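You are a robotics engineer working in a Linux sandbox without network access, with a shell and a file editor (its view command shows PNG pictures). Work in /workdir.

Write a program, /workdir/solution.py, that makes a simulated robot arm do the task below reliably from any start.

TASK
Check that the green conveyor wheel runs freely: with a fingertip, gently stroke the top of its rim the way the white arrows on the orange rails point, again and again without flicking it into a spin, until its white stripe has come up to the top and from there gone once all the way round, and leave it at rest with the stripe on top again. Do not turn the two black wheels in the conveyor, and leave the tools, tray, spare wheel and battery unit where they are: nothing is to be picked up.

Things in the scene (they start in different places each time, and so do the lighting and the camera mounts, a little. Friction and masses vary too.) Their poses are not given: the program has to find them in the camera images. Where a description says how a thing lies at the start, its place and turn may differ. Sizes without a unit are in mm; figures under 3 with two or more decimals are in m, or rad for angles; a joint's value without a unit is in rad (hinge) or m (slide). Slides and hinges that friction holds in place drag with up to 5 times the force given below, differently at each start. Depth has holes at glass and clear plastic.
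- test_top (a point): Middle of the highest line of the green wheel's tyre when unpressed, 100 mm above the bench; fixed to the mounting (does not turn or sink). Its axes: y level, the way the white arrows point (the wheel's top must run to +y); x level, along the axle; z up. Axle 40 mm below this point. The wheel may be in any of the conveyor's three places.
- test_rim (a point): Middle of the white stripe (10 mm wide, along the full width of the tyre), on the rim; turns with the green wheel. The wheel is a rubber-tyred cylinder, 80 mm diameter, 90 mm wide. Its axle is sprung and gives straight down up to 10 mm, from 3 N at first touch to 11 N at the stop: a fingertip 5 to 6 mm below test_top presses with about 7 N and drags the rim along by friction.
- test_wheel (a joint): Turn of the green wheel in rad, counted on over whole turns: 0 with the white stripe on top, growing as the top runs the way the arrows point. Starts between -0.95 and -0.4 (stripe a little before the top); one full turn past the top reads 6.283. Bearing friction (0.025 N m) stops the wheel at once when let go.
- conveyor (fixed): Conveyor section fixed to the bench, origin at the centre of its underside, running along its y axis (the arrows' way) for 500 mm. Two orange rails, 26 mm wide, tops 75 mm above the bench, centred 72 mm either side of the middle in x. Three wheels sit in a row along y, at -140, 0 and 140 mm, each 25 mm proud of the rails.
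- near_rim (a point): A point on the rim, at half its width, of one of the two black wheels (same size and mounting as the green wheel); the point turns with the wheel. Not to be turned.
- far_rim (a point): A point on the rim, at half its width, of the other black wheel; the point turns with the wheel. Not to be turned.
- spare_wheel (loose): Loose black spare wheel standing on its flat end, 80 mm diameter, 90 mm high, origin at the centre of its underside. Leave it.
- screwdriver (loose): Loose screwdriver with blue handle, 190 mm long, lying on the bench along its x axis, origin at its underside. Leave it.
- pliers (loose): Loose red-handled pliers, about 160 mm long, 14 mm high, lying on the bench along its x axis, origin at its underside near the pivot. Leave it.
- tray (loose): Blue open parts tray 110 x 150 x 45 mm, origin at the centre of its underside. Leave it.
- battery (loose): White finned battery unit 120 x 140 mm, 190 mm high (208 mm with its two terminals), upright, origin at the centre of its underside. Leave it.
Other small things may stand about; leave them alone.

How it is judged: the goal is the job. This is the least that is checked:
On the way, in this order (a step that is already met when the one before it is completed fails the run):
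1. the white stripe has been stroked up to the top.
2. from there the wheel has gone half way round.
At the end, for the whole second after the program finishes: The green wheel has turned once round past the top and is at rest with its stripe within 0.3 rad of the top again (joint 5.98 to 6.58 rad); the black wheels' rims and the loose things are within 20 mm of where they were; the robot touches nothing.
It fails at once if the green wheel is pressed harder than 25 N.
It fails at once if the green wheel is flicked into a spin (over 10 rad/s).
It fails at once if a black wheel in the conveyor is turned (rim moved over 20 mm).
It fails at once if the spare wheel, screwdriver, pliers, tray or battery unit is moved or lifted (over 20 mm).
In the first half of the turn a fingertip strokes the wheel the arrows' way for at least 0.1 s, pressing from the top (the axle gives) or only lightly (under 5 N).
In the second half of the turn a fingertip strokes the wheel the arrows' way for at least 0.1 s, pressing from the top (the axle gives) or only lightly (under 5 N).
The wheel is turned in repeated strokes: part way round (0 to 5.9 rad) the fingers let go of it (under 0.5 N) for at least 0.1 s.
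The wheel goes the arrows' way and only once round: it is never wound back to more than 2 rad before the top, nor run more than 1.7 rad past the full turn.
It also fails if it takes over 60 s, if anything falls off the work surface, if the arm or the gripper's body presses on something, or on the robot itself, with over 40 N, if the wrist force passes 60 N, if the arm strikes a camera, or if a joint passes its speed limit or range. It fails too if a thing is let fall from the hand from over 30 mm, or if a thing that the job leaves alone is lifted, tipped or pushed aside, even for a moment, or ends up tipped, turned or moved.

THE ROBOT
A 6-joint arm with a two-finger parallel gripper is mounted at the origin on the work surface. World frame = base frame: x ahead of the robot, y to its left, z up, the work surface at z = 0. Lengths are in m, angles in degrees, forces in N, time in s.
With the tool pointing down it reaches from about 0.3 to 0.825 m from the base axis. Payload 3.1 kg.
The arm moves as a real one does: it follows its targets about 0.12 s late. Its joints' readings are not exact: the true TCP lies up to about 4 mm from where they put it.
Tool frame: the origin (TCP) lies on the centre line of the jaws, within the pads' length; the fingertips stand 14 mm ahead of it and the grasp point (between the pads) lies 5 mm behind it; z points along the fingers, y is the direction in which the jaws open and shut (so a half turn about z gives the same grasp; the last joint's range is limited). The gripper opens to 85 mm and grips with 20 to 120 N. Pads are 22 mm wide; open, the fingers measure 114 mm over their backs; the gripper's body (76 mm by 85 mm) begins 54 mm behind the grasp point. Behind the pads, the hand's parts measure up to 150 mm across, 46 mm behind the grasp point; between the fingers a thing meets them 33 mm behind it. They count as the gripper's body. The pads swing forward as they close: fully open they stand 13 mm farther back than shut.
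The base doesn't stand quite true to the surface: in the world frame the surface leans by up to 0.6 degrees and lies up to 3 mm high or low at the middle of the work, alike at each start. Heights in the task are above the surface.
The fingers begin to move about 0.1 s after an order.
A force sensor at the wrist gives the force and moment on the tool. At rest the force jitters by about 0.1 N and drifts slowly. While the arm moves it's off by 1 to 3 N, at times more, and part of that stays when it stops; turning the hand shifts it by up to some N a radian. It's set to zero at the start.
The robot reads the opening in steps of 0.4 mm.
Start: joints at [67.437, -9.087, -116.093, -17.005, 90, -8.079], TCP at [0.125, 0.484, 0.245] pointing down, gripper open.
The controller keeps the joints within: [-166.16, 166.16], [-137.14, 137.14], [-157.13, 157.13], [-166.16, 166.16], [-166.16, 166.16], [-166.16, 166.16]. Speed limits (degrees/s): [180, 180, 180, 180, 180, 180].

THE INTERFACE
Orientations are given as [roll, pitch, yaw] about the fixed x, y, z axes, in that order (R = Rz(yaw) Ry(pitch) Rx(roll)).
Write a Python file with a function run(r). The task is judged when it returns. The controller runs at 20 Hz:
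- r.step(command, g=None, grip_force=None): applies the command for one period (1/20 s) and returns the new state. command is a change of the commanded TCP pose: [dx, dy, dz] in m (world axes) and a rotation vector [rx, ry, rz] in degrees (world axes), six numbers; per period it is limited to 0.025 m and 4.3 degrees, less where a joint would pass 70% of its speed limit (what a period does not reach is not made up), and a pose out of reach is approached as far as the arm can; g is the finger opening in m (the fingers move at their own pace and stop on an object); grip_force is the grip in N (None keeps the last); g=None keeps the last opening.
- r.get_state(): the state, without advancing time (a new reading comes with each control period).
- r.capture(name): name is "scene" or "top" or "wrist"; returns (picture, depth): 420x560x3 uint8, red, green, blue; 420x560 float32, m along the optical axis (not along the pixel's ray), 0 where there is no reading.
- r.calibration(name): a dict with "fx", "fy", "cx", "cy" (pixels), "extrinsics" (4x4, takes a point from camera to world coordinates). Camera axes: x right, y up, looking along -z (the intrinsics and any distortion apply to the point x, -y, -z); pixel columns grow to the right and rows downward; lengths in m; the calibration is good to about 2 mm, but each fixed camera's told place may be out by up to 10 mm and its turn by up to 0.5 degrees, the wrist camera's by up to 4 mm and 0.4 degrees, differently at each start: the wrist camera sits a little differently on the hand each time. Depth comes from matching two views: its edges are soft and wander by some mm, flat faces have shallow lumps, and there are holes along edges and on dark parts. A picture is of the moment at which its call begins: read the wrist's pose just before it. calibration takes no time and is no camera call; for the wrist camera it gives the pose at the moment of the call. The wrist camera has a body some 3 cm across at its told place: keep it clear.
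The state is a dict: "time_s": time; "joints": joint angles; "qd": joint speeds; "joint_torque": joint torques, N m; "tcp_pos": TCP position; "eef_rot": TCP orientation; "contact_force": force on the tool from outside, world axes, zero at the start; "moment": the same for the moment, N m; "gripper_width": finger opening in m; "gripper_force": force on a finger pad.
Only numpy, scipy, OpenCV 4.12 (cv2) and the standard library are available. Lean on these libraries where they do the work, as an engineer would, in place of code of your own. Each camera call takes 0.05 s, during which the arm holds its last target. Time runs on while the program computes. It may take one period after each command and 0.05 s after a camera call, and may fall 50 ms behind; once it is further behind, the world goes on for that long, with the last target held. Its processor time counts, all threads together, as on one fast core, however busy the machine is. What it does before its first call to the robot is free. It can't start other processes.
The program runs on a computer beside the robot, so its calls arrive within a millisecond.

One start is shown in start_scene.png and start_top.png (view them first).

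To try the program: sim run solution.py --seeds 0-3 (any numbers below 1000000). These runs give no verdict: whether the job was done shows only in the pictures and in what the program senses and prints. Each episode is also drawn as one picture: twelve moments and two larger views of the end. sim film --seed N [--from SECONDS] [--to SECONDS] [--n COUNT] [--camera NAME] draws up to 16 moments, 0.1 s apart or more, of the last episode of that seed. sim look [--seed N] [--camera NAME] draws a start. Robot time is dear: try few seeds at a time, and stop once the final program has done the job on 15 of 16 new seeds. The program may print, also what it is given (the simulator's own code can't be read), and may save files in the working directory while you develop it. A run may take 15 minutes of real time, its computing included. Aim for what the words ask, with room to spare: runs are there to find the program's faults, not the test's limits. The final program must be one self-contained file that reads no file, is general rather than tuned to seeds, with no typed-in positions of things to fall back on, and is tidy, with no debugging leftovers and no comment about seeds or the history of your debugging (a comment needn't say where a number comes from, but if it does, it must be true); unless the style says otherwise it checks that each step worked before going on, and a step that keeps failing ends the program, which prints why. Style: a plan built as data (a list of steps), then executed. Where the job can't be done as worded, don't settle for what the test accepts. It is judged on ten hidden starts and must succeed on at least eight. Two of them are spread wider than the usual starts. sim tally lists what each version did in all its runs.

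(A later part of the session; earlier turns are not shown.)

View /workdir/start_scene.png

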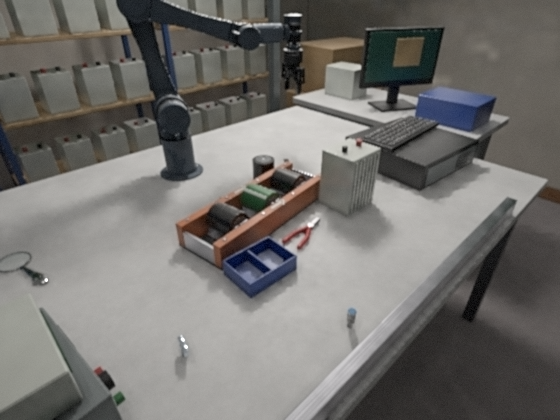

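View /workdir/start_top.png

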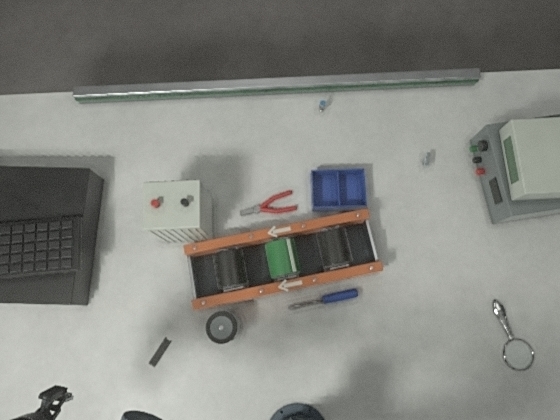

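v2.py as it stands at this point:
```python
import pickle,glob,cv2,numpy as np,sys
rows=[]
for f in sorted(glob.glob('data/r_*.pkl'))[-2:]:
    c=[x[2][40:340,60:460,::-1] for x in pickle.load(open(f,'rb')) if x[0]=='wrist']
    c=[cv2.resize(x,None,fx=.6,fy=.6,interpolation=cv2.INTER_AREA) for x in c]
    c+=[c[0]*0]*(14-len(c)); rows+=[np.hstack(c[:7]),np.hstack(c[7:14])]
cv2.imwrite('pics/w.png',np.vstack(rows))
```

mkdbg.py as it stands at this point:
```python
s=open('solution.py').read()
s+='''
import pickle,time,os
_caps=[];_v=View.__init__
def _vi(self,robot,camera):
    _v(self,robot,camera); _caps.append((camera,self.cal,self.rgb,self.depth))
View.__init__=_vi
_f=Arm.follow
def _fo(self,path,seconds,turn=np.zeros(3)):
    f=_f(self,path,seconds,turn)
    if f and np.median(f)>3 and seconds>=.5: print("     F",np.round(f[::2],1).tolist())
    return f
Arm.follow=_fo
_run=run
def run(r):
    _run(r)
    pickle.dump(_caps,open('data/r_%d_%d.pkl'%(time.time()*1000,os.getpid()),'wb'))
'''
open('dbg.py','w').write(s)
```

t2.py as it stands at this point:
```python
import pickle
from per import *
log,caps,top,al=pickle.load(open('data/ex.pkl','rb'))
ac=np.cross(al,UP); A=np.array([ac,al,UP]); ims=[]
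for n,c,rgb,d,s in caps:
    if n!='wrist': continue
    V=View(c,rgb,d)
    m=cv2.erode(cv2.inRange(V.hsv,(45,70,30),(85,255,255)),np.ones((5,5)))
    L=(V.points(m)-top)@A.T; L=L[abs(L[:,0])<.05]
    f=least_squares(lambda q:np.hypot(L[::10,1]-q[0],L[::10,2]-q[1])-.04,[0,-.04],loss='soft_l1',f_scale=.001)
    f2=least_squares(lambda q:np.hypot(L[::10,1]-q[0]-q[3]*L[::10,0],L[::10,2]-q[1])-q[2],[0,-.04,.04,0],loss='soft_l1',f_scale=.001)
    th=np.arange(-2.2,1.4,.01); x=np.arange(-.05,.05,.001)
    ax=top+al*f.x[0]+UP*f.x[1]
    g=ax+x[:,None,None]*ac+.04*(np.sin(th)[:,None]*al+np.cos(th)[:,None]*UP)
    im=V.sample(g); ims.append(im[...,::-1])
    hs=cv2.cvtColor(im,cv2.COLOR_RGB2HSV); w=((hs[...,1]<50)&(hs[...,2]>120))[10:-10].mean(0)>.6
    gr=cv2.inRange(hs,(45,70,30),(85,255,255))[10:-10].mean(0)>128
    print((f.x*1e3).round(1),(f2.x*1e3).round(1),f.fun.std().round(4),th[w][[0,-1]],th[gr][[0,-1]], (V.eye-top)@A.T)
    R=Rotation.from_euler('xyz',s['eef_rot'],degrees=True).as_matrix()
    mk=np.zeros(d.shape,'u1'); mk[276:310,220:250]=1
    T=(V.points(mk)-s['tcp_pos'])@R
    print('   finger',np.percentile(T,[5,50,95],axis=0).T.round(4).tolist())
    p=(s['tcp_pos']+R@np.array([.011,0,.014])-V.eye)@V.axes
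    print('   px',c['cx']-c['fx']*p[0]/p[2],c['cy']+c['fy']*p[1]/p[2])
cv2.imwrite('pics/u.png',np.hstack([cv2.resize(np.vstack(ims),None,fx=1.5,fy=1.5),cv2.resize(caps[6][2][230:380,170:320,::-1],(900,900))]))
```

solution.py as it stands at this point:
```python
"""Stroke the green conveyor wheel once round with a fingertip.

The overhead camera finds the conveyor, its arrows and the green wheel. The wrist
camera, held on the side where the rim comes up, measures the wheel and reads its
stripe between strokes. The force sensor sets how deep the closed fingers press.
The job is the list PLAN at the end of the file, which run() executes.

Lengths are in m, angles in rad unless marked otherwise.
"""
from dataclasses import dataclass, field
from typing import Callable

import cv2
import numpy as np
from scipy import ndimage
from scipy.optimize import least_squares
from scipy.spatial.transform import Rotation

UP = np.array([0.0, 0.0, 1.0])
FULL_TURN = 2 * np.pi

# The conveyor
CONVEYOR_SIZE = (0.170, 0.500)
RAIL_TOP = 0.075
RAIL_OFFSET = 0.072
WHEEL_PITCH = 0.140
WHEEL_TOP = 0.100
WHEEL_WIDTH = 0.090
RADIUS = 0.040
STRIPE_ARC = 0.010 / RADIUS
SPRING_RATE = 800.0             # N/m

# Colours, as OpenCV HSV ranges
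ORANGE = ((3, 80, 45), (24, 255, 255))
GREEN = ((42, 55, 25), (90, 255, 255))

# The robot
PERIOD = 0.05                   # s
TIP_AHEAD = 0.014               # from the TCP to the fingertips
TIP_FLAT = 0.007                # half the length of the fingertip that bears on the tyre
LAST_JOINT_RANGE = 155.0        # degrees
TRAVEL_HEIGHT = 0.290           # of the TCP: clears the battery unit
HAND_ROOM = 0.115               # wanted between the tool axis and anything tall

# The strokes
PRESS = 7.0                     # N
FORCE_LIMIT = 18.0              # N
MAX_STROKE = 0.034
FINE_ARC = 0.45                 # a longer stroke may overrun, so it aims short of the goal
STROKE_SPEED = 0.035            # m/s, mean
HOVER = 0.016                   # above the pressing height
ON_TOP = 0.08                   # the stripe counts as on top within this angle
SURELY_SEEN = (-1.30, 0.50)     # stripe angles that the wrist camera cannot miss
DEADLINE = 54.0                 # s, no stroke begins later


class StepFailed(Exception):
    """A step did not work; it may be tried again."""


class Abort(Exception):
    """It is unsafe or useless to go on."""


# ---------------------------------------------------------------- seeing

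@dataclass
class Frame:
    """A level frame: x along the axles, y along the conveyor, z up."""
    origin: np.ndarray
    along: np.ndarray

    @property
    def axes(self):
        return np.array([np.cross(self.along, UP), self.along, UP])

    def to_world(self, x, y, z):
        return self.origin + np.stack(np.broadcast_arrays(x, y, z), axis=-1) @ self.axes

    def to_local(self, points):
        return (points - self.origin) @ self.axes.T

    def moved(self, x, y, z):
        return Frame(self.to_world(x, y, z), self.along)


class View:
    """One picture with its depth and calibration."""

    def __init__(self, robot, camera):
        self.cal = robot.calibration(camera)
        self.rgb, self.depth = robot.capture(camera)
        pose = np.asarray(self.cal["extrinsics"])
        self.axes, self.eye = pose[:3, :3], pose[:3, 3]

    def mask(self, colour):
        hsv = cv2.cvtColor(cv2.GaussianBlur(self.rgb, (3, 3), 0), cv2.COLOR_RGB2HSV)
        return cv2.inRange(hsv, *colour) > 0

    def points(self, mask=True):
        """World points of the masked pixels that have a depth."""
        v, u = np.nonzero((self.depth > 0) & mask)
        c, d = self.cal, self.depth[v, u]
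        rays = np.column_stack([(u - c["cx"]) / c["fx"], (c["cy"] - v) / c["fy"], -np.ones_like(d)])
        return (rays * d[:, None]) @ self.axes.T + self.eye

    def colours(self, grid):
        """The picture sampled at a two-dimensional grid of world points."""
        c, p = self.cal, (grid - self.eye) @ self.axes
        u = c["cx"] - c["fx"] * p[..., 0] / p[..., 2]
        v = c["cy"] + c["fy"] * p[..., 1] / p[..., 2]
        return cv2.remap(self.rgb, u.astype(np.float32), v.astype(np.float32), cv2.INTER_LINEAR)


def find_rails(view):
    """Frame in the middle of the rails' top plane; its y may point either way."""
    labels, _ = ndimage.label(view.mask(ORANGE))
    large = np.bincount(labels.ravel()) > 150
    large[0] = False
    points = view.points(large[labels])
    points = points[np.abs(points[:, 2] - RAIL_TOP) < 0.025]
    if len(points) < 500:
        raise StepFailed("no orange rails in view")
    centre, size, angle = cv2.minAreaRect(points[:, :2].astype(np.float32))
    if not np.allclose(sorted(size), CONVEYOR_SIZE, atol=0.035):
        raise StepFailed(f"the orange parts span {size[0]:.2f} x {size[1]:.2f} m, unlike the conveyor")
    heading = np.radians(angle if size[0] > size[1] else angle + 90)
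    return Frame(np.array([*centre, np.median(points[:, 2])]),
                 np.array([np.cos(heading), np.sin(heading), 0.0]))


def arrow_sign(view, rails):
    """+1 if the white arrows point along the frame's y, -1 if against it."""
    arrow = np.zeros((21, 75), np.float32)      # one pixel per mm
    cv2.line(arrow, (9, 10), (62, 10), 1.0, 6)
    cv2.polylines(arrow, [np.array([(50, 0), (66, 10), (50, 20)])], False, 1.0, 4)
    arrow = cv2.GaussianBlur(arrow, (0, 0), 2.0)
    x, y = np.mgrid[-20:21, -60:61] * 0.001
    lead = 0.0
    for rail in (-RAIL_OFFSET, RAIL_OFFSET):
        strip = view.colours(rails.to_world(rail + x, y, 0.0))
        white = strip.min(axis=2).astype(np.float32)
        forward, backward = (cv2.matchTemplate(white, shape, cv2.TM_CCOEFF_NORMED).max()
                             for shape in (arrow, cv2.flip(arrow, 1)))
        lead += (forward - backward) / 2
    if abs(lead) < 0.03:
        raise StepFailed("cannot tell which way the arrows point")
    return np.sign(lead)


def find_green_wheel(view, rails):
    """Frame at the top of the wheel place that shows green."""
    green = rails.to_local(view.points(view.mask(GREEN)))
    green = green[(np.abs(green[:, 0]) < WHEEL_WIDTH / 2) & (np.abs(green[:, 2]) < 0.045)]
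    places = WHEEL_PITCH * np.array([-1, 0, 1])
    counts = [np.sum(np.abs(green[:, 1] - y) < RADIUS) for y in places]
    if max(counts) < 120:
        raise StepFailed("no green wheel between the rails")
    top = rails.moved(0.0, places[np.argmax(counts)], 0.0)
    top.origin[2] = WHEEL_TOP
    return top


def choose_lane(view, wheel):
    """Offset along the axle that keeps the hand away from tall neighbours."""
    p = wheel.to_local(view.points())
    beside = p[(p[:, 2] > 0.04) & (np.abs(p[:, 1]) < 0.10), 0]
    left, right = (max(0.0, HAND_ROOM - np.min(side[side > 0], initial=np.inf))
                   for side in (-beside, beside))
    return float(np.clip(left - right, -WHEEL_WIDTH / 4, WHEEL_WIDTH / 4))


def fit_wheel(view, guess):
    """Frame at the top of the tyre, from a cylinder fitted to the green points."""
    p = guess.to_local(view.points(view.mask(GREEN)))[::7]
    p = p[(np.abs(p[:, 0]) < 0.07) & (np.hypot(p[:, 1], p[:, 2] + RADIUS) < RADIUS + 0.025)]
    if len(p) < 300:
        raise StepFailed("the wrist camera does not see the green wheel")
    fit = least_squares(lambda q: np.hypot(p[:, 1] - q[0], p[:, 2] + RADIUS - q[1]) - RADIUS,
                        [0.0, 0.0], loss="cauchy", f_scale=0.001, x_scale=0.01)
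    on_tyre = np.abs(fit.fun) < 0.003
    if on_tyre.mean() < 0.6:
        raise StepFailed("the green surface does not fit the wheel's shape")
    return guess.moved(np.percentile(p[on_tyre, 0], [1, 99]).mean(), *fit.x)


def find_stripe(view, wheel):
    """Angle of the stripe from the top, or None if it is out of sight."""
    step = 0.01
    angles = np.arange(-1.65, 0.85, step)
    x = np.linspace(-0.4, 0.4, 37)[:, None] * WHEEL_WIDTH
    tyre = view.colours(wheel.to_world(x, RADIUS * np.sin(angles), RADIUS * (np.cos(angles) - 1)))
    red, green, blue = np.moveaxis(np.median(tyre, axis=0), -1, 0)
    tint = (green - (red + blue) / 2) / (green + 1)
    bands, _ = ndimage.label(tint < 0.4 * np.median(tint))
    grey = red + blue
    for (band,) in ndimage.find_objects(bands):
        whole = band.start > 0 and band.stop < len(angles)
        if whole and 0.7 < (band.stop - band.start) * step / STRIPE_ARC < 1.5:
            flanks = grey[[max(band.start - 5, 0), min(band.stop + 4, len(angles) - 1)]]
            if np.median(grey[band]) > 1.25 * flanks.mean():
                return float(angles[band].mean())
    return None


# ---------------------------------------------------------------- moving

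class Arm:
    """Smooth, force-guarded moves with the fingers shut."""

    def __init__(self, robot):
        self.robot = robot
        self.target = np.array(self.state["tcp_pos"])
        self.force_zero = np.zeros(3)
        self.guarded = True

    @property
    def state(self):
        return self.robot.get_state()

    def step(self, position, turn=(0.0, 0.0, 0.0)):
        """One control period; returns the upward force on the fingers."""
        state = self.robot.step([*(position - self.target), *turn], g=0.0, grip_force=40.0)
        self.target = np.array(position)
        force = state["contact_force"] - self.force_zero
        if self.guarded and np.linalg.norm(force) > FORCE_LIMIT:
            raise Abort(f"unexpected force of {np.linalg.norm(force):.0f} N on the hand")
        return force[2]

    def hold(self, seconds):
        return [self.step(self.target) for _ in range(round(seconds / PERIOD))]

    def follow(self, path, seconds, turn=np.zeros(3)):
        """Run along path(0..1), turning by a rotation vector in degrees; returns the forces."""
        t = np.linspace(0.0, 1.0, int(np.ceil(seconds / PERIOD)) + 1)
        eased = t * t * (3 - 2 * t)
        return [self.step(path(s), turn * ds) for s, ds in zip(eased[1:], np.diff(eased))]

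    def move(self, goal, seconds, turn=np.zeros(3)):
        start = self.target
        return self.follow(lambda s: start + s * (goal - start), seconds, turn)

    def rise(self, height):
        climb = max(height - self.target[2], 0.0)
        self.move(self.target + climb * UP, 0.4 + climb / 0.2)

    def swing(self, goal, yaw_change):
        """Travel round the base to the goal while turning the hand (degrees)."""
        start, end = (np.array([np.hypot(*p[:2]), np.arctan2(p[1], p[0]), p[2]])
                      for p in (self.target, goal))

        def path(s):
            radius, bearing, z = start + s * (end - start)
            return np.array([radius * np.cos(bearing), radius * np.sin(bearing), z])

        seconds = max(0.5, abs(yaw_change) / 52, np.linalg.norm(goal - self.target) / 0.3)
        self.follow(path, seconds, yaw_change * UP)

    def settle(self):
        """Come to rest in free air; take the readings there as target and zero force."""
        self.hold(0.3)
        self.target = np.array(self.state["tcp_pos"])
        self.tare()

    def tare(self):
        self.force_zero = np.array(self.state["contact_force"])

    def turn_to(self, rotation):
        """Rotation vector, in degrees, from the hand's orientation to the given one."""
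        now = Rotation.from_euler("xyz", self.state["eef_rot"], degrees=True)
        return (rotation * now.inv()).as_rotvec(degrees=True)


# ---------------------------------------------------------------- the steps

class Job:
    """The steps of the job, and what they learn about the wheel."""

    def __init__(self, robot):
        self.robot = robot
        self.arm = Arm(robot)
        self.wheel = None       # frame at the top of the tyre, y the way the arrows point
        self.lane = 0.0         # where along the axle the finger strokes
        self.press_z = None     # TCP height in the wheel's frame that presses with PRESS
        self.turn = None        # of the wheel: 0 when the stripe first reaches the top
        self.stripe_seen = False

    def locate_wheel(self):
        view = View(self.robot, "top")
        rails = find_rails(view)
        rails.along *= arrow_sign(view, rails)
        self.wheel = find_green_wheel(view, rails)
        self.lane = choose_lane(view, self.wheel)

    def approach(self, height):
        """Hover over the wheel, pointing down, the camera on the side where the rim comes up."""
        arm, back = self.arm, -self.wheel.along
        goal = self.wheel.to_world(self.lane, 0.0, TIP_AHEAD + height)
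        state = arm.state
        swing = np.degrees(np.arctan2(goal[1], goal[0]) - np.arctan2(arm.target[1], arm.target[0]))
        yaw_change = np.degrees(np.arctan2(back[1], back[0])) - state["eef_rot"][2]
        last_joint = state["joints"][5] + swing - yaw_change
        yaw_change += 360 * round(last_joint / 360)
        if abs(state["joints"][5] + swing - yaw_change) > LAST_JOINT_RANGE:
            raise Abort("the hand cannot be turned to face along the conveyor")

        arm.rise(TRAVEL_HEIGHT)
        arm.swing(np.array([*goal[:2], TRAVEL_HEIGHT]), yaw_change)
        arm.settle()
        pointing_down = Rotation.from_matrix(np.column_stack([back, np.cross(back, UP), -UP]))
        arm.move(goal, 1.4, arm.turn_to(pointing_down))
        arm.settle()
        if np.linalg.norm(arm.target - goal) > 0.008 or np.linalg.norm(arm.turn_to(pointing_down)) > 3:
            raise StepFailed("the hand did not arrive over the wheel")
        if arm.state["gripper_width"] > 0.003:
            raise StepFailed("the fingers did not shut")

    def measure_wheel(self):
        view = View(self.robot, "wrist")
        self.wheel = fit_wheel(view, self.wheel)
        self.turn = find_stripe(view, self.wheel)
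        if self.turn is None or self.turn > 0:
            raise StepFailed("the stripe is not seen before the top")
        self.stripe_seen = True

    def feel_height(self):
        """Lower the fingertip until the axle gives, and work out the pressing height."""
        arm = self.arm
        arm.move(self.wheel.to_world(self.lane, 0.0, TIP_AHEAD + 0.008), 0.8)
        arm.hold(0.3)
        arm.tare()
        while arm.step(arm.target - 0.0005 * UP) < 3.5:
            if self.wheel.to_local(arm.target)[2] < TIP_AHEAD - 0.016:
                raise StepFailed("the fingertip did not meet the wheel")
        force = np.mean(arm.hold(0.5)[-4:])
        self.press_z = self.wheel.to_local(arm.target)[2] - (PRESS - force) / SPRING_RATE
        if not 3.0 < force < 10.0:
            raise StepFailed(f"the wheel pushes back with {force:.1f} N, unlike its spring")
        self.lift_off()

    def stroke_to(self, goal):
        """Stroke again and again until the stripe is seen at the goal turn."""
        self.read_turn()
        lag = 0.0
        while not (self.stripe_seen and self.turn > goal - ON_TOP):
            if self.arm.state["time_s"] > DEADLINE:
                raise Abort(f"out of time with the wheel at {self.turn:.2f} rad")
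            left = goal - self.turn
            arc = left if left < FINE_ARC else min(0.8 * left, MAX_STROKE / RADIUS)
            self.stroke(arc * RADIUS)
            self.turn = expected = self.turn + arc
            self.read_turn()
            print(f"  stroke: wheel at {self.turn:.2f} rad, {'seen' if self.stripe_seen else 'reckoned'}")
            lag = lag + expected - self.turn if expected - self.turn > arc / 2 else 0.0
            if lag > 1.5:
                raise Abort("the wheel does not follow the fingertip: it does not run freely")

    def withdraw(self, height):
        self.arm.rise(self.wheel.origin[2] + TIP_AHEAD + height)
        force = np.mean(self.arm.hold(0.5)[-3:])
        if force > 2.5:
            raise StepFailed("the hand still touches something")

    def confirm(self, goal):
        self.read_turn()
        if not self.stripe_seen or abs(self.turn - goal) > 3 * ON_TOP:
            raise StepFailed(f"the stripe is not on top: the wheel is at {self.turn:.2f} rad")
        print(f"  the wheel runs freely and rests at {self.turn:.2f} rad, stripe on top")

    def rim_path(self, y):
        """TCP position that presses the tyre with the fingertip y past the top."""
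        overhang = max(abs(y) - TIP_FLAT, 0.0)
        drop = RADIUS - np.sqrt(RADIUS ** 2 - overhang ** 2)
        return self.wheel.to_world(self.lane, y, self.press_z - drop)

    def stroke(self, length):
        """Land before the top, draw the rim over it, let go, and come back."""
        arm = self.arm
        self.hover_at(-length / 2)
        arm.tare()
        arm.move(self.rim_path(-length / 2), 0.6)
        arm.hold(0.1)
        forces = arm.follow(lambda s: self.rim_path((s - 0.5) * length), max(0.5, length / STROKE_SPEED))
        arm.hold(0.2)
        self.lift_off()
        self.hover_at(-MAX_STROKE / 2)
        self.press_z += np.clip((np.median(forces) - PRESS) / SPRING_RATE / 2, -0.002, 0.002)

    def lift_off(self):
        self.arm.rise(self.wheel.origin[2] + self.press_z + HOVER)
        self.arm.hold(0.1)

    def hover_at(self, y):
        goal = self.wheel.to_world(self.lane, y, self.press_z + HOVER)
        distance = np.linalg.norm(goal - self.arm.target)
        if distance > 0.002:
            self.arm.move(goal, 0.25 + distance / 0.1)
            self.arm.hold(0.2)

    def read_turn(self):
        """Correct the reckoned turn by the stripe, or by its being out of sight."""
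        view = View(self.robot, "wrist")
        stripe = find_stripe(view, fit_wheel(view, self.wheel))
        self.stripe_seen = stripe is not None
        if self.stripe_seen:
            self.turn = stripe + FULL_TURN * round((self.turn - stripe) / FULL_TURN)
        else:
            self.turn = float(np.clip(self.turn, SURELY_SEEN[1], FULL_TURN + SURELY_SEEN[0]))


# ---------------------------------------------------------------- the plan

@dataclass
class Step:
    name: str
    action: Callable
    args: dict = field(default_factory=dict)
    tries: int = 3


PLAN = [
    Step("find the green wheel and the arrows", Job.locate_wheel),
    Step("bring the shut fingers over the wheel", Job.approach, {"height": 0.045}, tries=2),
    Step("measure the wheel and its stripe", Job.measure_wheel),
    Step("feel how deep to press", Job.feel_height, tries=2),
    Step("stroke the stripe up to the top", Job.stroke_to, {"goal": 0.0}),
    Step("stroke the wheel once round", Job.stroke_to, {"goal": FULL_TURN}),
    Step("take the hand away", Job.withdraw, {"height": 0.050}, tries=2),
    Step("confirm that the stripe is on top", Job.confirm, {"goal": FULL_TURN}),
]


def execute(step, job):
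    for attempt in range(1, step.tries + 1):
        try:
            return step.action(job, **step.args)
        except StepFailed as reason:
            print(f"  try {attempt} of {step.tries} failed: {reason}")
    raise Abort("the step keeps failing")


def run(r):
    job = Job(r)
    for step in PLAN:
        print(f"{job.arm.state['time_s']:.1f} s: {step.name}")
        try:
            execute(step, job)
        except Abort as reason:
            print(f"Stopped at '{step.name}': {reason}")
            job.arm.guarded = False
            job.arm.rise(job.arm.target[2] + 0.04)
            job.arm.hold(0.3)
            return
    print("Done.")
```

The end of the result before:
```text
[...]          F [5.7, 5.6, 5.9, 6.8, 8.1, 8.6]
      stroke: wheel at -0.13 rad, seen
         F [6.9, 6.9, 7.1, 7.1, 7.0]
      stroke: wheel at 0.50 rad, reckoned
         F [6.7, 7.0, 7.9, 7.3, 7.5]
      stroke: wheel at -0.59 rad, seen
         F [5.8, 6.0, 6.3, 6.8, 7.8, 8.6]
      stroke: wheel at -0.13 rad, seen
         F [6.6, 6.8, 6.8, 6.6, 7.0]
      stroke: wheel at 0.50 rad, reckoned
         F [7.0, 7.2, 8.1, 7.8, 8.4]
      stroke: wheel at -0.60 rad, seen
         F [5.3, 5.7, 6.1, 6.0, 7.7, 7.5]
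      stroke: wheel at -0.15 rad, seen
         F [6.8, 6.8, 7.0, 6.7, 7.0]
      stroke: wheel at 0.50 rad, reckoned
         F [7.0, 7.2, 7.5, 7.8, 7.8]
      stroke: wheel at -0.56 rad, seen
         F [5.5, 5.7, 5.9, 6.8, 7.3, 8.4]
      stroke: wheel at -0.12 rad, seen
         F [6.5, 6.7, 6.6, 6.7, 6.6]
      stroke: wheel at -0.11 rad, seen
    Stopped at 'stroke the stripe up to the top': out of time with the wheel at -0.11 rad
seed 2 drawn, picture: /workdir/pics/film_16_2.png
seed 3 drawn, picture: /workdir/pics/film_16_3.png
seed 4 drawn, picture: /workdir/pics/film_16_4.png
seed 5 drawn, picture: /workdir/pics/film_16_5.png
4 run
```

```bash
cd /workdir; cat > v2.py <<'E'
import pickle,glob,cv2,numpy as np,sys
rows=[]
for f in sorted(glob.glob('data/r_*.pkl'))[-4:]:
    c=[x[2][60:400,60:460,::-1] for x in pickle.load(open(f,'rb')) if x[0]=='wrist']
    rows+=[np.hstack([c[i] for i in (1,2,3,-1)])]
cv2.imwrite('pics/w.png',np.vstack(rows))
E
python3 v2.py
```

View /workdir/pics/w.png

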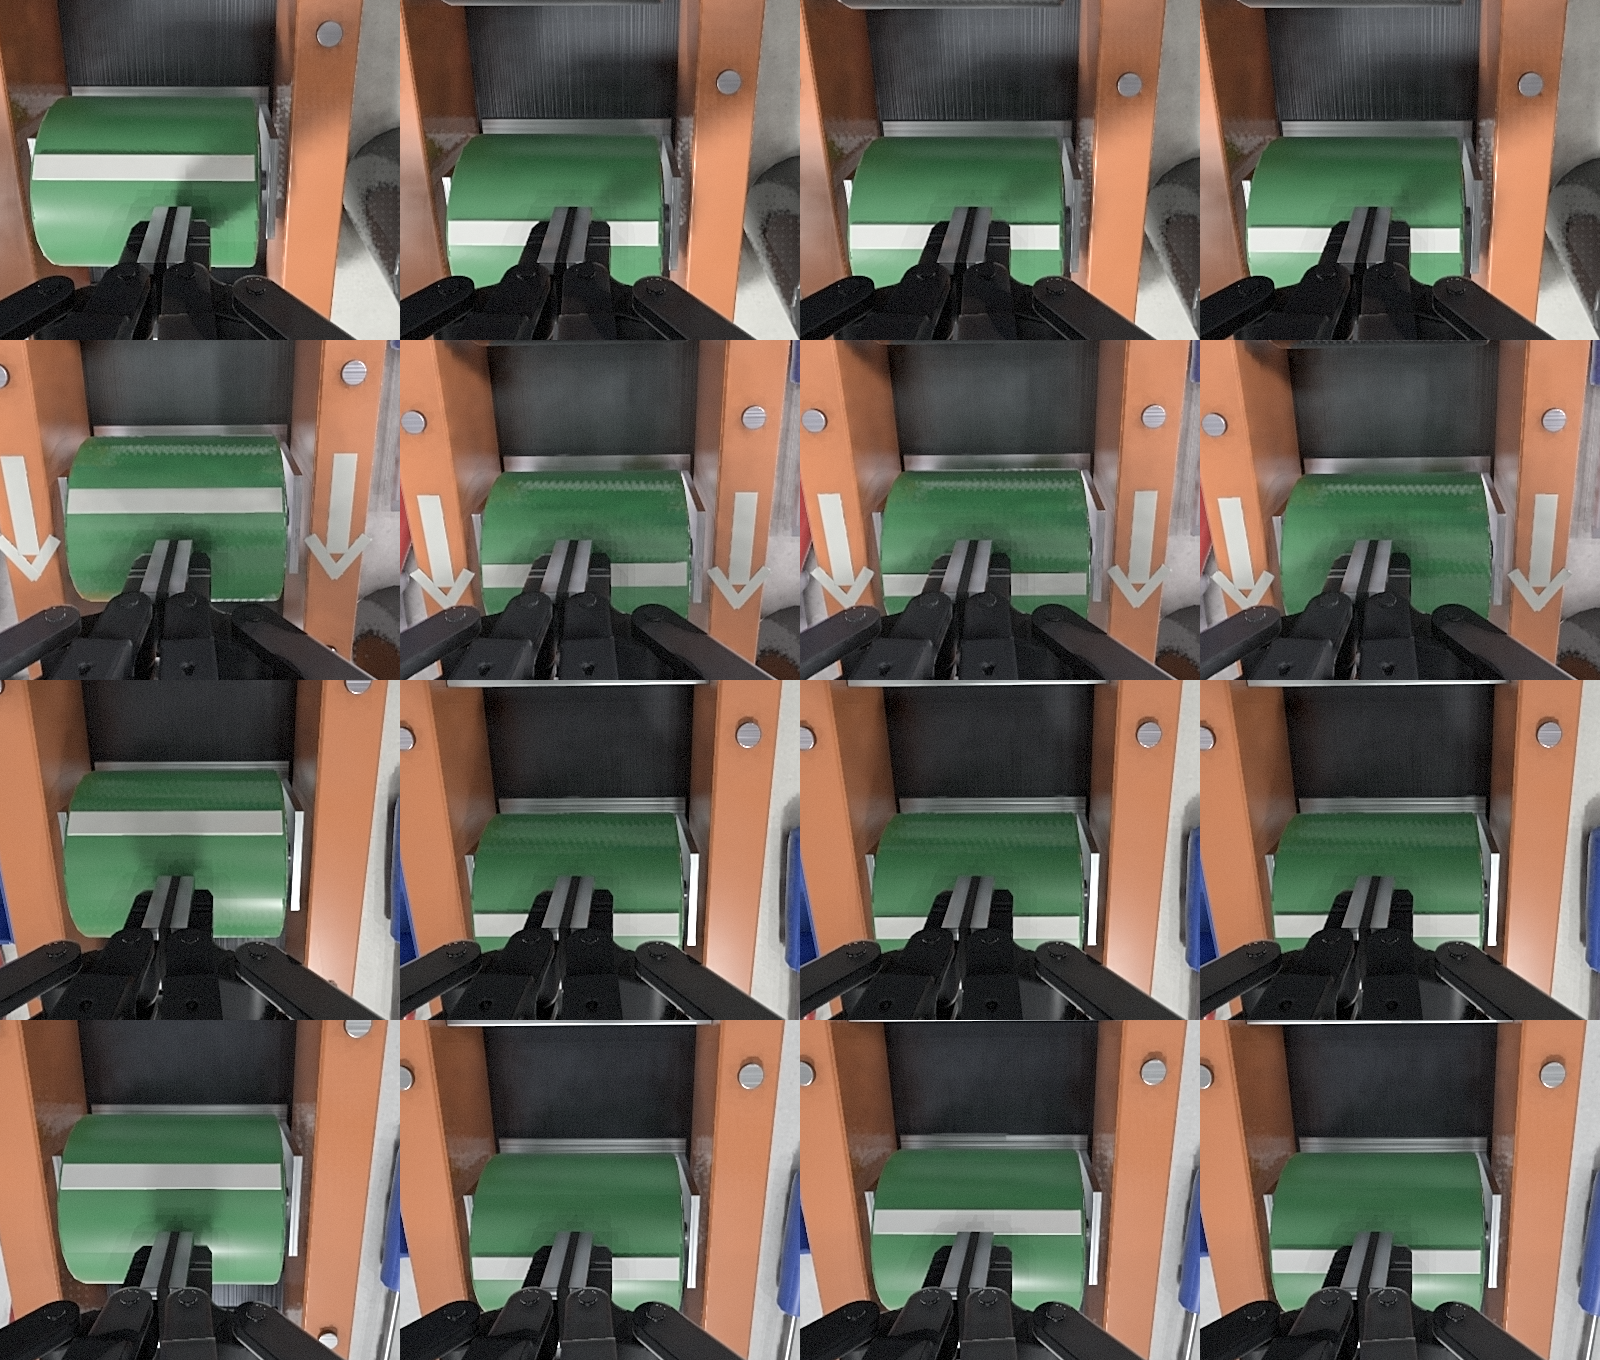

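```bash
cd /workdir; python3 - <<'E'
s=open('solution.py').read()
def rep(a,b):
    global s
    assert s.count(a)==1,a
    s=s.replace(a,b)
rep("HOVER = 0.016                   # above the pressing height\n","HOVER = 0.016                   # above the pressing height, before landing\nLOOKOUT = 0.036                 # above the pressing height: the fingers do not hide the stripe\n")
rep('''let go, and come back."""
        arm = self.arm
        self.hover_at(-length / 2)
''','''and let go."""
        arm = self.arm
        arm.move(self.wheel.to_world(self.lane, -length / 2, self.press_z + HOVER), 0.7)
        arm.hold(0.15)
''')
rep("        self.hover_at(-MAX_STROKE / 2)\n","")
a=s.index("        self.arm.rise(self.wheel.origin[2] + self.press_z + HOVER)"); b=s.index("    def read_turn")
s=s[:a]+"        self.arm.rise(self.wheel.origin[2] + self.press_z + LOOKOUT)\n        self.arm.hold(0.15)\n\n"+s[b:]
a=s.index("        self.stripe_seen = stripe is not None"); b=s.index("\n\n# ---------------------------------------------------------------- the plan")
s=s[:a]+'''        if stripe is not None:
            self.turn = stripe + FULL_TURN * round((self.turn - stripe) / FULL_TURN)
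        elif self.stripe_seen and SURELY_SEEN[0] < math.remainder(self.turn, FULL_TURN) < SURELY_SEEN[1]:
            raise StepFailed("the stripe should be in sight but is not")
        else:
            self.turn = min(self.turn, FULL_TURN + SURELY_SEEN[0])
        self.stripe_seen = stripe is not None
'''+s[b:]
rep("from dataclasses","import math\nfrom dataclasses")
rep("SURELY_SEEN = (-1.30, 0.50)     # stripe angles that the wrist camera cannot miss","IN_SIGHT = (-1.25, 0.40)        # stripe angles at which the wrist camera should see it")
s=s.replace("SURELY_SEEN","IN_SIGHT")
open('solution.py','w').write(s)
E
python3 mkdbg.py; mkdir -p old; mv data/r_* old; sim run dbg.py --seeds 2-5 | grep -v " F "
```

```text
seed 2: ran (39.25 s)
  peaks (forces smoothed over 0.04 s; joint_speed as a share of its limit): {'wrist_N': 9.33, 'joint_speed': 0.23}
  printed:
    0.0 s: find the green wheel and the arrows
    0.1 s: bring the shut fingers over the wheel
    6.0 s: measure the wheel and its stripe
    6.0 s: feel how deep to press
    9.3 s: stroke the stripe up to the top
      stroke: wheel at -0.19 rad, seen
      stroke: wheel at 0.05 rad, seen
    15.6 s: stroke the wheel once round
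      stroke: wheel at 0.91 rad, reckoned
      stroke: wheel at 1.76 rad, reckoned
      stroke: wheel at 2.61 rad, reckoned
      stroke: wheel at 3.46 rad, reckoned
      stroke: wheel at 5.25 rad, seen
      stroke: wheel at 6.37 rad, seen
    36.9 s: take the hand away
    37.9 s: confirm that the stripe is on top
      the wheel runs freely and rests at 6.38 rad, stripe on top
    Done.
seed 3: ran (59.0 s)
  peaks (forces smoothed over 0.04 s; joint_speed as a share of its limit): {'wrist_N': 9.54, 'joint_speed': 0.26}
  printed:
    0.0 s: find the green wheel and the arrows
    0.1 s: bring the shut fingers over the wheel
    5.8 s: measure the wheel and its stripe
    5.8 s: feel how deep to press
    9.3 s: stroke the stripe up to the top
      stroke: wheel at -0.25 rad, seen
      stroke: wheel at -0.22 rad, seen
      stroke: wheel at -0.14 rad, seen
      stroke: wheel at -0.11 rad, seen
      stroke: wheel at -0.09 rad, seen
      stroke: wheel at -0.08 rad, seen
      stroke: wheel at -0.08 rad, seen
      stroke: wheel at -0.08 rad, seen
      stroke: wheel at -0.08 rad, seen
      stroke: wheel at -0.08 rad, seen
      stroke: wheel at -0.08 rad, seen
      stroke: wheel at -0.08 rad, seen
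    46.0 s: stroke the wheel once round
      stroke: wheel at 0.60 rad, seen
      stroke: wheel at 1.45 rad, reckoned
      stroke: wheel at 2.30 rad, reckoned
    Stopped at 'stroke the wheel once round': out of time with the wheel at 2.30 rad
seed 4: ran (52.05 s)
  peaks (forces smoothed over 0.04 s; joint_speed as a share of its limit): {'wrist_N': 10.15, 'joint_speed': 0.25}
  printed:
    0.0 s: find the green wheel and the arrows
    0.1 s: bring the shut fingers over the wheel
    6.3 s: measure the wheel and its stripe
    6.4 s: feel how deep to press
    9.4 s: stroke the stripe up to the top
      stroke: wheel at -0.20 rad, seen
      stroke: wheel at -0.10 rad, seen
      stroke: wheel at -0.06 rad, seen
    18.7 s: stroke the wheel once round
      stroke: wheel at 0.79 rad, reckoned
      stroke: wheel at 1.64 rad, reckoned
      stroke: wheel at 2.49 rad, reckoned
      stroke: wheel at 3.34 rad, reckoned
      stroke: wheel at 4.19 rad, reckoned
      stroke: wheel at 5.03 rad, reckoned
      stroke: wheel at 5.87 rad, seen
      stroke: wheel at 6.17 rad, seen
      stroke: wheel at 6.21 rad, seen
    49.7 s: take the hand away
    50.7 s: confirm that the stripe is on top
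      the wheel runs freely and rests at 6.21 rad, stripe on top
    Done.
seed 5: ran (42.25 s)
  peaks (forces smoothed over 0.04 s; joint_speed as a share of its limit): {'wrist_N': 10.68, 'joint_speed': 0.24}
  printed:
    0.0 s: find the green wheel and the arrows
    0.1 s: bring the shut fingers over the wheel
    5.8 s: measure the wheel and its stripe
    5.9 s: feel how deep to press
    9.2 s: stroke the stripe up to the top
      stroke: wheel at -0.17 rad, seen
      stroke: wheel at -0.06 rad, seen
    15.5 s: stroke the wheel once round
      stroke: wheel at 0.79 rad, reckoned
      stroke: wheel at 1.64 rad, reckoned
      stroke: wheel at 2.49 rad, reckoned
      stroke: wheel at 3.34 rad, reckoned
      stroke: wheel at 4.19 rad, reckoned
      stroke: wheel at 5.89 rad, seen
      stroke: wheel at 6.35 rad, seen
    39.9 s: take the hand away
    40.9 s: confirm that the stripe is on top
      the wheel runs freely and rests at 6.35 rad, stripe on top
    Done.
seed 2 drawn, picture: /workdir/pics/film_20_2.png
seed 3 drawn, picture: /workdir/pics/film_20_3.png
seed 4 drawn, picture: /workdir/pics/film_20_4.png
seed 5 drawn, picture: /workdir/pics/film_20_5.png
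4 run
```

```bash
cd /workdir; python3 - <<'E'
s=open('solution.py').read()
def rep(a,b):
    global s
    assert s.count(a)==1,a
    s=s.replace(a,b)
def between(a,b,new):
    global s
    i=s.index(a); j=s.index(b,i); s=s[:i]+new+s[j:]
rep("""reads its
stripe between strokes.""","""watches its
stripe during the strokes.""")
between("MAX_STROKE =","HOVER =",'''SINK = 0.005                    # of the axle under that press
STROKE_REACH = 0.019            # either side of the top
STROKE_SPEED = (0.006, 0.040)   # m/s, slowest and fastest
EASE_TIME = 0.7                 # s, with which the rim slows towards its goal
''')
rep("ON_TOP = 0.08 ","ON_TOP = 0.10 ")
rep("> 3 * ON_TOP","> 2.5 * ON_TOP")
between("    red, green, blue = np.moveaxis","    for (band,)",'''    red, green, blue = np.moveaxis(tyre.astype(float), -1, 0)
    tint = (green - (red + blue) / 2) / (green + 20)
    clear = np.argsort(tint.mean(axis=1))[-len(x) // 3:]    # the tracks least hidden by the fingers
    tint, grey = (np.median(layer[clear], axis=0) for layer in (tint, red + blue))
    bands, _ = ndimage.label(tint < 0.4 * np.median(tint))
''')
rep('''# ---------------------------------------------------------------- moving''','''def nearest_turn(angle, reckoned):
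    """The angle plus the whole turns that bring it closest to the reckoned turn."""
    return reckoned + math.remainder(angle - reckoned, FULL_TURN)


# ---------------------------------------------------------------- moving''')
rep("stripe + FULL_TURN * round((self.turn - stripe) / FULL_TURN)","nearest_turn(stripe, self.turn)")
rep("math.remainder(self.turn, FULL_TURN) <","nearest_turn(self.turn, 0.0) <")
between("        lag = 0.0\n","    def withdraw",'''        stalls = 0
        while not (self.stripe_seen and self.turn > goal - ON_TOP):
            if self.arm.state["time_s"] > DEADLINE:
                raise Abort(f"out of time with the wheel at {self.turn:.2f} rad")
            if stalls == 3:
                raise Abort("the wheel does not follow the fingertip: it does not run freely")
            before = self.turn
            self.stroke(goal)
            self.read_turn()
            stalls = stalls + 1 if self.turn < before + 0.03 else 0
            print(f"  stroke: wheel at {self.turn:.2f} rad, {'seen' if self.stripe_seen else 'reckoned'}")

''')
between("    def stroke(self, length)","    def lift_off",'''    def stroke(self, goal):
        """Land before the top, draw the rim over it but not past the goal, and let go."""
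        arm = self.arm
        y = max(-STROKE_REACH, min(0.0, TIP_FLAT / 2 - (goal - self.turn) * RADIUS))
        arm.move(self.wheel.to_world(self.lane, y, self.press_z + HOVER), 0.65)
        arm.hold(0.1)
        arm.tare()
        arm.move(self.rim_path(y), 0.55)
        forces = arm.hold(0.15)[-1:]
        pressed = self.wheel.moved(0.0, 0.0, -SINK)
        while y < STROKE_REACH and self.turn < goal - ON_TOP / 2:
            speed = np.clip((goal - self.turn) * RADIUS / EASE_TIME, *STROKE_SPEED)
            advance = speed * 2 * PERIOD    # one period for the move, one for the picture
            y += advance
            self.turn += advance / RADIUS
            forces.append(arm.step(self.rim_path(y)))
            stripe = find_stripe(View(self.robot, "wrist"), pressed)
            if stripe is not None:
                self.turn = nearest_turn(stripe, self.turn)
        arm.hold(0.15)
        self.lift_off()
        press = np.median(forces)
        self.press_z += np.clip((press - PRESS) / SPRING_RATE / 2, -0.002, 0.002)
        if press < 2.5:
            raise StepFailed("the fingertip did not bear on the wheel")

''')
rep("; returns the forces.",".")
rep("        return [self.step(path(s), turn * ds) for s, ds in zip(eased[1:], np.diff(eased))]","        for s, ds in zip(eased[1:], np.diff(eased)):\n            self.step(path(s), turn * ds)")
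rep("return self.follow(","self.follow(")
open('solution.py','w').write(s)
E
cat > t4.py <<'E'
import pickle,glob,sys
from solution import *
class R:
    def __init__(s,c,rgb,d): s.c,s.i=c,(rgb,d)
    def calibration(s,n): return s.c
    def capture(s,n): return s.i
for f in sorted(glob.glob(sys.argv[1])):
    C=pickle.load(open(f,'rb')); V=[View(R(*c[1:]),c[0]) for c in C]
    r=find_rails(V[0]); r.along*=arrow_sign(V[0],r); w=fit_wheel(V[1],find_green_wheel(V[0],r))
    print([(lambda a:a and round(a,2))(find_stripe(v,fit_wheel(v,w))) for v in V[1:]])
E
python3 t4.py 'old/r_*'; python3 t4.py 'data/r_*'
```

```text
[-0.54, -0.55, -0.3, -0.29, -0.28, -0.28, -0.28, -0.29, -0.27]
[-0.58, -0.58, -0.21, -0.09, -0.09, None, None, None, None, None, -1.3, -0.42, -0.04, None]
[-0.78, -0.71, -0.12, -0.08, -0.57, -0.15, -0.1, -0.59, -0.15, -0.11, -0.6, -0.16, -0.07, -0.56, -0.14, -0.1]
[-0.62, -0.62, None, -0.55, -0.13, None, -0.53, -0.18, -0.15, -0.56, -0.1, -0.56, -0.13, -0.09, -0.52, -0.17]
[-0.62, -0.62, -0.19, None, 0.02, None, None, None, None, -1.03, None, None]
[-0.78, -0.72, -0.16, -0.06, -0.06, None, None, None, None, None, -0.38, 0.07, 0.08]
[-0.58, -0.59, -0.2, -0.11, -0.07, -0.06, None, None, None, None, None, None, -0.42, -0.12, -0.07, -0.07]
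[-0.54, -0.54, -0.25, -0.22, -0.14, -0.11, -0.09, -0.09, -0.08, -0.08, -0.08, -0.08, -0.08, -0.08, -0.08, 0.58, None, None]
```

```bash
cd /workdir; cat > t5.py <<'E'
exec(open('t4.py').read().split('for f in')[0])
ims=[]
for f,idx in ((sorted(glob.glob('old/r_*'))[0],(3,4,6,9)),(sorted(glob.glob('data/r_*'))[0],(4,5,11,12)),(sorted(glob.glob('data/r_*'))[2],(11,12,13,14)),(sorted(glob.glob('old/r_*'))[3],(3,6,8,9))):
    C=pickle.load(open(f,'rb')); V=[View(R(*c[1:]),c[0]) for c in C]
    r=find_rails(V[0]); r.along*=arrow_sign(V[0],r); w=fit_wheel(V[1],find_green_wheel(V[0],r))
    row=[]
    for i in idx:
        wheel=fit_wheel(V[i],w); angles=np.arange(-1.65,.85,.01); x=np.linspace(-.4,.4,37)[:,None]*.09
        t=V[i].colours(wheel.to_world(x, RADIUS * np.sin(angles), RADIUS * (np.cos(angles) - 1)))
        red,green,blue=np.moveaxis(t.astype(float),-1,0); tint=(green-(red+blue)/2)/(green+20)
        clear=np.argsort(tint.mean(1))[-13:]; p=np.median(tint[clear],0)
        im=np.vstack([cv2.resize(t[...,::-1],(400,150),interpolation=0),np.zeros((100,400,3),'u1')])
        for c in clear: im[int(c*150/37):int(c*150/37)+4,:6]=(0,0,255)
        cv2.polylines(im,[np.column_stack([np.arange(len(p))*1.6,240-p*200]).astype('i4')],False,(255,255,255)); y=int(240-80*np.median(p)); im[y]=(0,0,255)
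        row.append(im); print(w.to_local(wheel.origin).round(4))
    ims.append(np.hstack(row))
cv2.imwrite('pics/u.png',np.vstack(ims))
E
python3 t5.py
```

View /workdir/pics/u.png

```text
[-0.0004  0.0003  0.0002]
[-0.0003  0.0003  0.0002]
[-0.0006  0.0002  0.0002]
[-0.0006  0.0003  0.0002]
[0.0001 0.0001 0.0001]
[-0.0002  0.0001 -0.    ]
[-0.0001  0.      0.    ]
[-0.0001 -0.0001  0.    ]
[-0.0001 -0.0001  0.0001]
[-0.0001 -0.      0.0001]
[-0.     -0.      0.0001]
[-0.      0.0001  0.0001]
[-0.0001  0.0002 -0.    ]
[ 0.0001  0.0002 -0.0001]
[ 0.0001  0.0002 -0.    ]
[0.     0.0002 0.    ]
```

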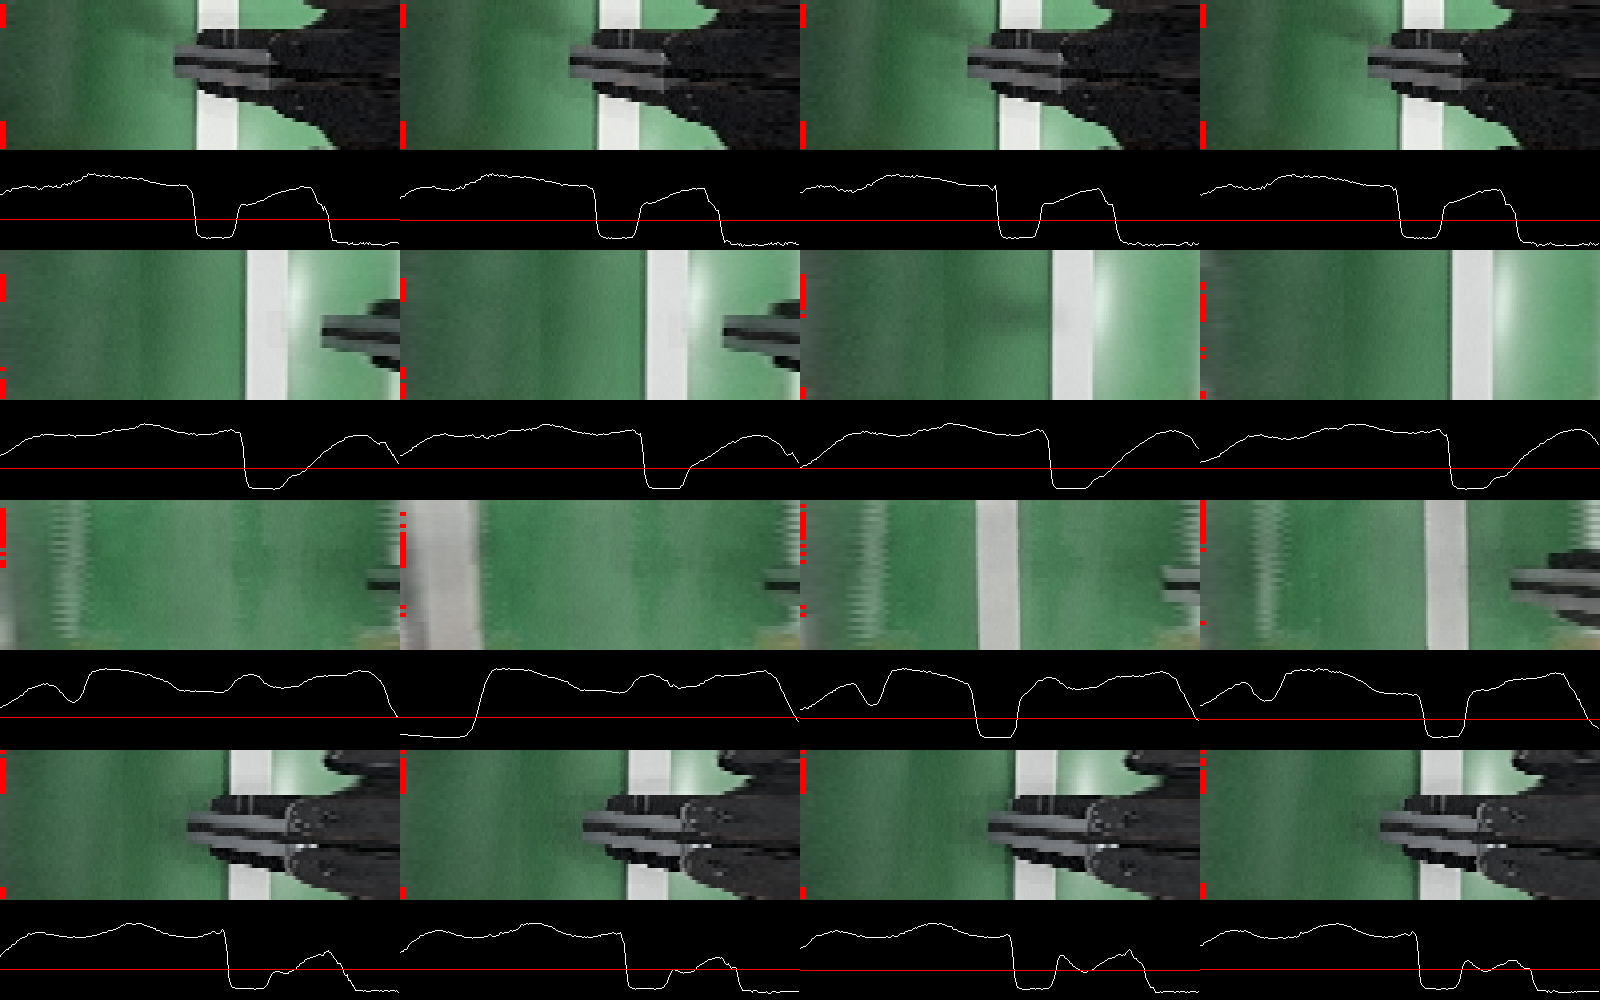

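```bash
cd /workdir; python3 - <<'E'
s=open('solution.py').read()
i=s.index("def find_stripe"); j=s.index("def nearest_turn")
s=s[:i]+'''def find_stripe(view, wheel):
    """Angle of the stripe from the top, or None if it is out of sight."""
    step, blur = 0.01, 3        # rad per sample, samples that an edge spreads either way
    angles = np.arange(-1.65, 0.85, step)
    x = np.linspace(-0.42, 0.42, 39)[:, None] * WHEEL_WIDTH
    tyre = view.colours(wheel.to_world(x, RADIUS * np.sin(angles), RADIUS * (np.cos(angles) - 1)))
    red, green, blue = np.moveaxis(tyre.astype(float), -1, 0)
    # Fingers and glare cover only part of the tyre's width, the stripe all of it.
    tint = np.percentile((green - (red + blue) / 2) / (green + 20), 85, axis=0)
    tint /= max(np.percentile(tint, 70), 0.1)
    grey = np.percentile(red + blue, 85, axis=0)

    # Slide a window over the rim: the stripe is bright, has no green, and ends sharply.
    width = round(STRIPE_ARC / step) + 2 * blur
    tint, grey, angles = (sliding_window_view(a, width) for a in (tint, grey, angles))
    inside = slice(2 * blur, -2 * blur)
    edges = tint[:, [0, -1]] - tint[:, [2 * blur, -2 * blur - 1]]
    likely = ((tint[:, inside].max(axis=1) < 0.35) & (edges.max(axis=1) > 0.3)
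              & (grey[:, inside].min(axis=1) > 1.25 * grey[:, [0, -1]].min(axis=1)))
    if not likely.any():
        return None
    return float(angles[np.argmax(np.where(likely, edges.sum(axis=1), -np.inf))].mean())


'''+s[j:]
s=s.replace("from scipy import nd","from numpy.lib.stride_tricks import sliding_window_view\nfrom scipy import nd")
open('solution.py','w').write(s)
E
python3 t4.py 'old/r_*'; python3 t4.py 'data/r_*'
```

```text
[-0.55, -0.54, -0.29, -0.28, -0.28, -0.28, -0.28, -0.28, -0.27]
[-0.58, -0.58, -0.21, -0.08, -0.08, None, None, None, None, None, -1.26, -0.41, -0.03, None]
[-0.79, -0.72, -0.13, -0.09, -0.57, -0.16, -0.1, -0.6, -0.17, -0.12, -0.6, -0.16, -0.07, -0.56, -0.15, -0.11]
[-0.63, -0.63, -0.1, -0.56, -0.15, -0.12, -0.53, -0.19, -0.16, -0.57, -0.13, -0.57, -0.15, -0.12, -0.53, -0.18]
[-0.63, -0.63, -0.2, 0.0, 0.0, None, None, None, None, -1.01, 0.04, 0.04]
[-0.79, -0.73, -0.17, -0.07, -0.06, None, None, None, None, -1.44, -0.39, 0.07, 0.07]
[-0.58, -0.58, -0.2, -0.1, -0.07, -0.06, None, None, None, None, None, -1.27, -0.42, -0.12, -0.07, -0.07]
[-0.55, -0.55, -0.25, -0.21, -0.14, -0.11, -0.09, -0.08, -0.09, -0.08, -0.08, -0.08, -0.08, -0.08, -0.08, 0.58, None, None]
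```

```bash
cd /workdir; cat > mkdbg.py <<'E'
s=open('solution.py').read()
s=s.replace("        press = np.median(forces)\n","        press = np.median(forces)\n        print('     F',np.round(forces[::2],1).tolist(),'y',round(y*1e3),'S',[a and round(a,2) for a in _S]); _S.clear()\n")
s=s.replace("pressed)\n","pressed); _S.append(stripe)\n")
open('dbg.py','w').write(s+"_S=[]\n")
E
python3 mkdbg.py; time sim run dbg.py --seeds 2-4
```

```text
seed 2: ran (32.6 s)
  peaks (forces smoothed over 0.04 s; joint_speed as a share of its limit): {'wrist_N': 9.34, 'joint_speed': 0.23}
  printed:
    0.0 s: find the green wheel and the arrows
    0.1 s: bring the shut fingers over the wheel
    6.0 s: measure the wheel and its stripe
    6.0 s: feel how deep to press
    9.3 s: stroke the stripe up to the top
         F [6.7, 6.9, 9.5, 9.7, 9.1, 9.6, 9.6, 9.4] y 8 S [-0.64, -0.63, -0.58, -0.48, -0.39, -0.32, -0.26, -0.21, -0.17, -0.14, -0.11, -0.09, -0.07, -0.05]
      stroke: wheel at 0.03 rad, seen
    13.2 s: stroke the wheel once round
         F [4.9, 5.3, 8.1, 7.7, 8.5, 8.1] y 21 S [0.07, 0.11, 0.21, 0.33, 0.43, 0.52, 0.63, None, None, None]
      stroke: wheel at 0.93 rad, reckoned
         F [4.4, 5.1, 6.8, 7.3, 6.9, 7.0] y 21 S [None, None, None, None, None, None, None, None, None, None]
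      stroke: wheel at 1.93 rad, reckoned
         F [4.6, 5.3, 6.9, 8.1, 7.4, 7.6] y 21 S [None, None, None, None, None, None, None, None, None, None]
      stroke: wheel at 2.93 rad, reckoned
         F [3.5, 3.6, 5.1, 5.4, 6.6, 6.4] y 21 S [None, None, None, None, None, None, None, None, None, None]
      stroke: wheel at 5.08 rad, seen
         F [5.8, 5.9, 7.8, 8.4, 8.5, 9.2] y 20 S [-1.21, -1.22, -1.19, -1.07, -0.96, -0.85, -0.74, -0.65, -0.56, -0.44]
      stroke: wheel at 6.25 rad, seen
    30.2 s: take the hand away
    31.2 s: confirm that the stripe is on top
      the wheel runs freely and rests at 6.24 rad, stripe on top
    Done.
seed 3: ran (39.75 s)
  peaks (forces smoothed over 0.04 s; joint_speed as a share of its limit): {'wrist_N': 8.95, 'joint_speed': 0.26}
  printed:
    0.0 s: find the green wheel and the arrows
    0.1 s: bring the shut fingers over the wheel
    5.8 s: measure the wheel and its stripe
    5.8 s: feel how deep to press
    9.3 s: stroke the stripe up to the top
         F [5.8, 6.0, 7.1, 6.9, 7.3, 7.2, 7.3] y 3 S [-0.52, -0.52, -0.47, -0.39, -0.32, -0.25, -0.2, -0.15, -0.12, -0.1, -0.09, -0.04]
      stroke: wheel at -0.03 rad, seen
    13.0 s: stroke the wheel once round
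         F [5.0, 5.6, 6.9, 6.2, 6.3, 7.1] y 21 S [-0.02, 0.02, 0.13, 0.23, 0.35, 0.45, 0.55, 0.62, None, None]
      stroke: wheel at 0.82 rad, reckoned
         F [6.6, 6.8, 7.5, 8.2, 8.3, 8.8] y 21 S [None, None, None, None, None, None, None, None, None, None]
      stroke: wheel at 1.82 rad, reckoned
         F [5.6, 5.9, 6.7, 7.3, 6.3, 7.8] y 21 S [None, None, None, None, None, None, None, None, None, None]
      stroke: wheel at 2.82 rad, reckoned
         F [6.7, 6.6, 7.7, 7.6, 8.6, 8.9] y 21 S [None, None, None, None, None, None, None, None, None, None]
      stroke: wheel at 3.82 rad, reckoned
         F [6.0, 6.1, 6.8, 6.9, 7.5, 8.1] y 21 S [None, None, None, None, None, None, None, None, None, None]
      stroke: wheel at 4.89 rad, seen
         F [5.7, 6.1, 5.4, 7.0, 6.8, 7.7] y 21 S [-1.38, -1.38, -1.37, -1.27, -1.17, -1.07, -0.97, -0.87, -0.78, -0.67]
      stroke: wheel at 5.82 rad, seen
         F [6.1, 6.2, 6.2, 6.9, 7.3, 7.1, 7.3, 7.3] y 6 S [-0.44, -0.44, -0.44, -0.37, -0.31, -0.26, -0.2, -0.16, -0.13, None, None, None, None, None, None]
      stroke: wheel at 6.28 rad, seen
    37.4 s: take the hand away
    38.4 s: confirm that the stripe is on top
      the wheel runs freely and rests at 6.28 rad, stripe on top
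    Done.
seed 4: ran (36.5 s)
  peaks (forces smoothed over 0.04 s; joint_speed as a share of its limit): {'wrist_N': 8.83, 'joint_speed': 0.25}
  printed:
    0.0 s: find the green wheel and the arrows
    0.1 s: bring the shut fingers over the wheel
    6.3 s: measure the wheel and its stripe
    6.4 s: feel how deep to press
    9.4 s: stroke the stripe up to the top
         F [6.5, 6.7, 7.6, 7.7, 7.7, 8.4, 8.2, 8.0] y 6 S [-0.57, -0.58, -0.55, -0.47, -0.39, -0.31, -0.24, -0.18, -0.14, -0.11, None, None, None, None]
      stroke: wheel at -0.01 rad, seen
    13.3 s: stroke the wheel once round
         F [5.8, 6.1, 6.6, 7.5, 7.6, 8.3] y 21 S [None, None, None, None, 0.29, 0.43, 0.54, 0.64, None, None]
      stroke: wheel at 0.84 rad, reckoned
         F [4.8, 4.9, 6.2, 6.6, 6.6, 7.0] y 21 S [None, None, None, None, None, None, None, None, None, None]
      stroke: wheel at 1.84 rad, reckoned
         F [5.9, 6.2, 8.0, 7.3, 7.0, 7.9] y 21 S [None, None, None, None, None, None, None, None, None, None]
      stroke: wheel at 2.84 rad, reckoned
         F [5.6, 6.4, 6.6, 6.7, 7.0, 7.9] y 21 S [None, None, None, None, None, None, None, None, None, None]
      stroke: wheel at 3.84 rad, reckoned
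         F [6.0, 6.7, 7.5, 7.8, 7.5, 8.0] y 21 S [None, None, None, None, None, None, None, -1.45, -1.35, -1.25]
      stroke: wheel at 5.23 rad, seen
         F [5.7, 6.6, 6.6, 8.0, 7.7, 8.4, 7.9, 8.3] y 19 S [-1.03, -1.0, -0.91, -0.8, -0.68, -0.57, -0.48, -0.39, -0.31, -0.25, -0.2, -0.16, -0.12, -0.09]
      stroke: wheel at 6.24 rad, seen
    34.1 s: take the hand away
    35.1 s: confirm that the stripe is on top
      the wheel runs freely and rests at 6.24 rad, stripe on top
    Done.
seed 2 drawn, picture: /workdir/pics/film_23_2.png
seed 3 drawn, picture: /workdir/pics/film_23_3.png
seed 4 drawn, picture: /workdir/pics/film_23_4.png
3 run

real	1m10.057s
user	0m0.030s
sys	0m0.004s
```

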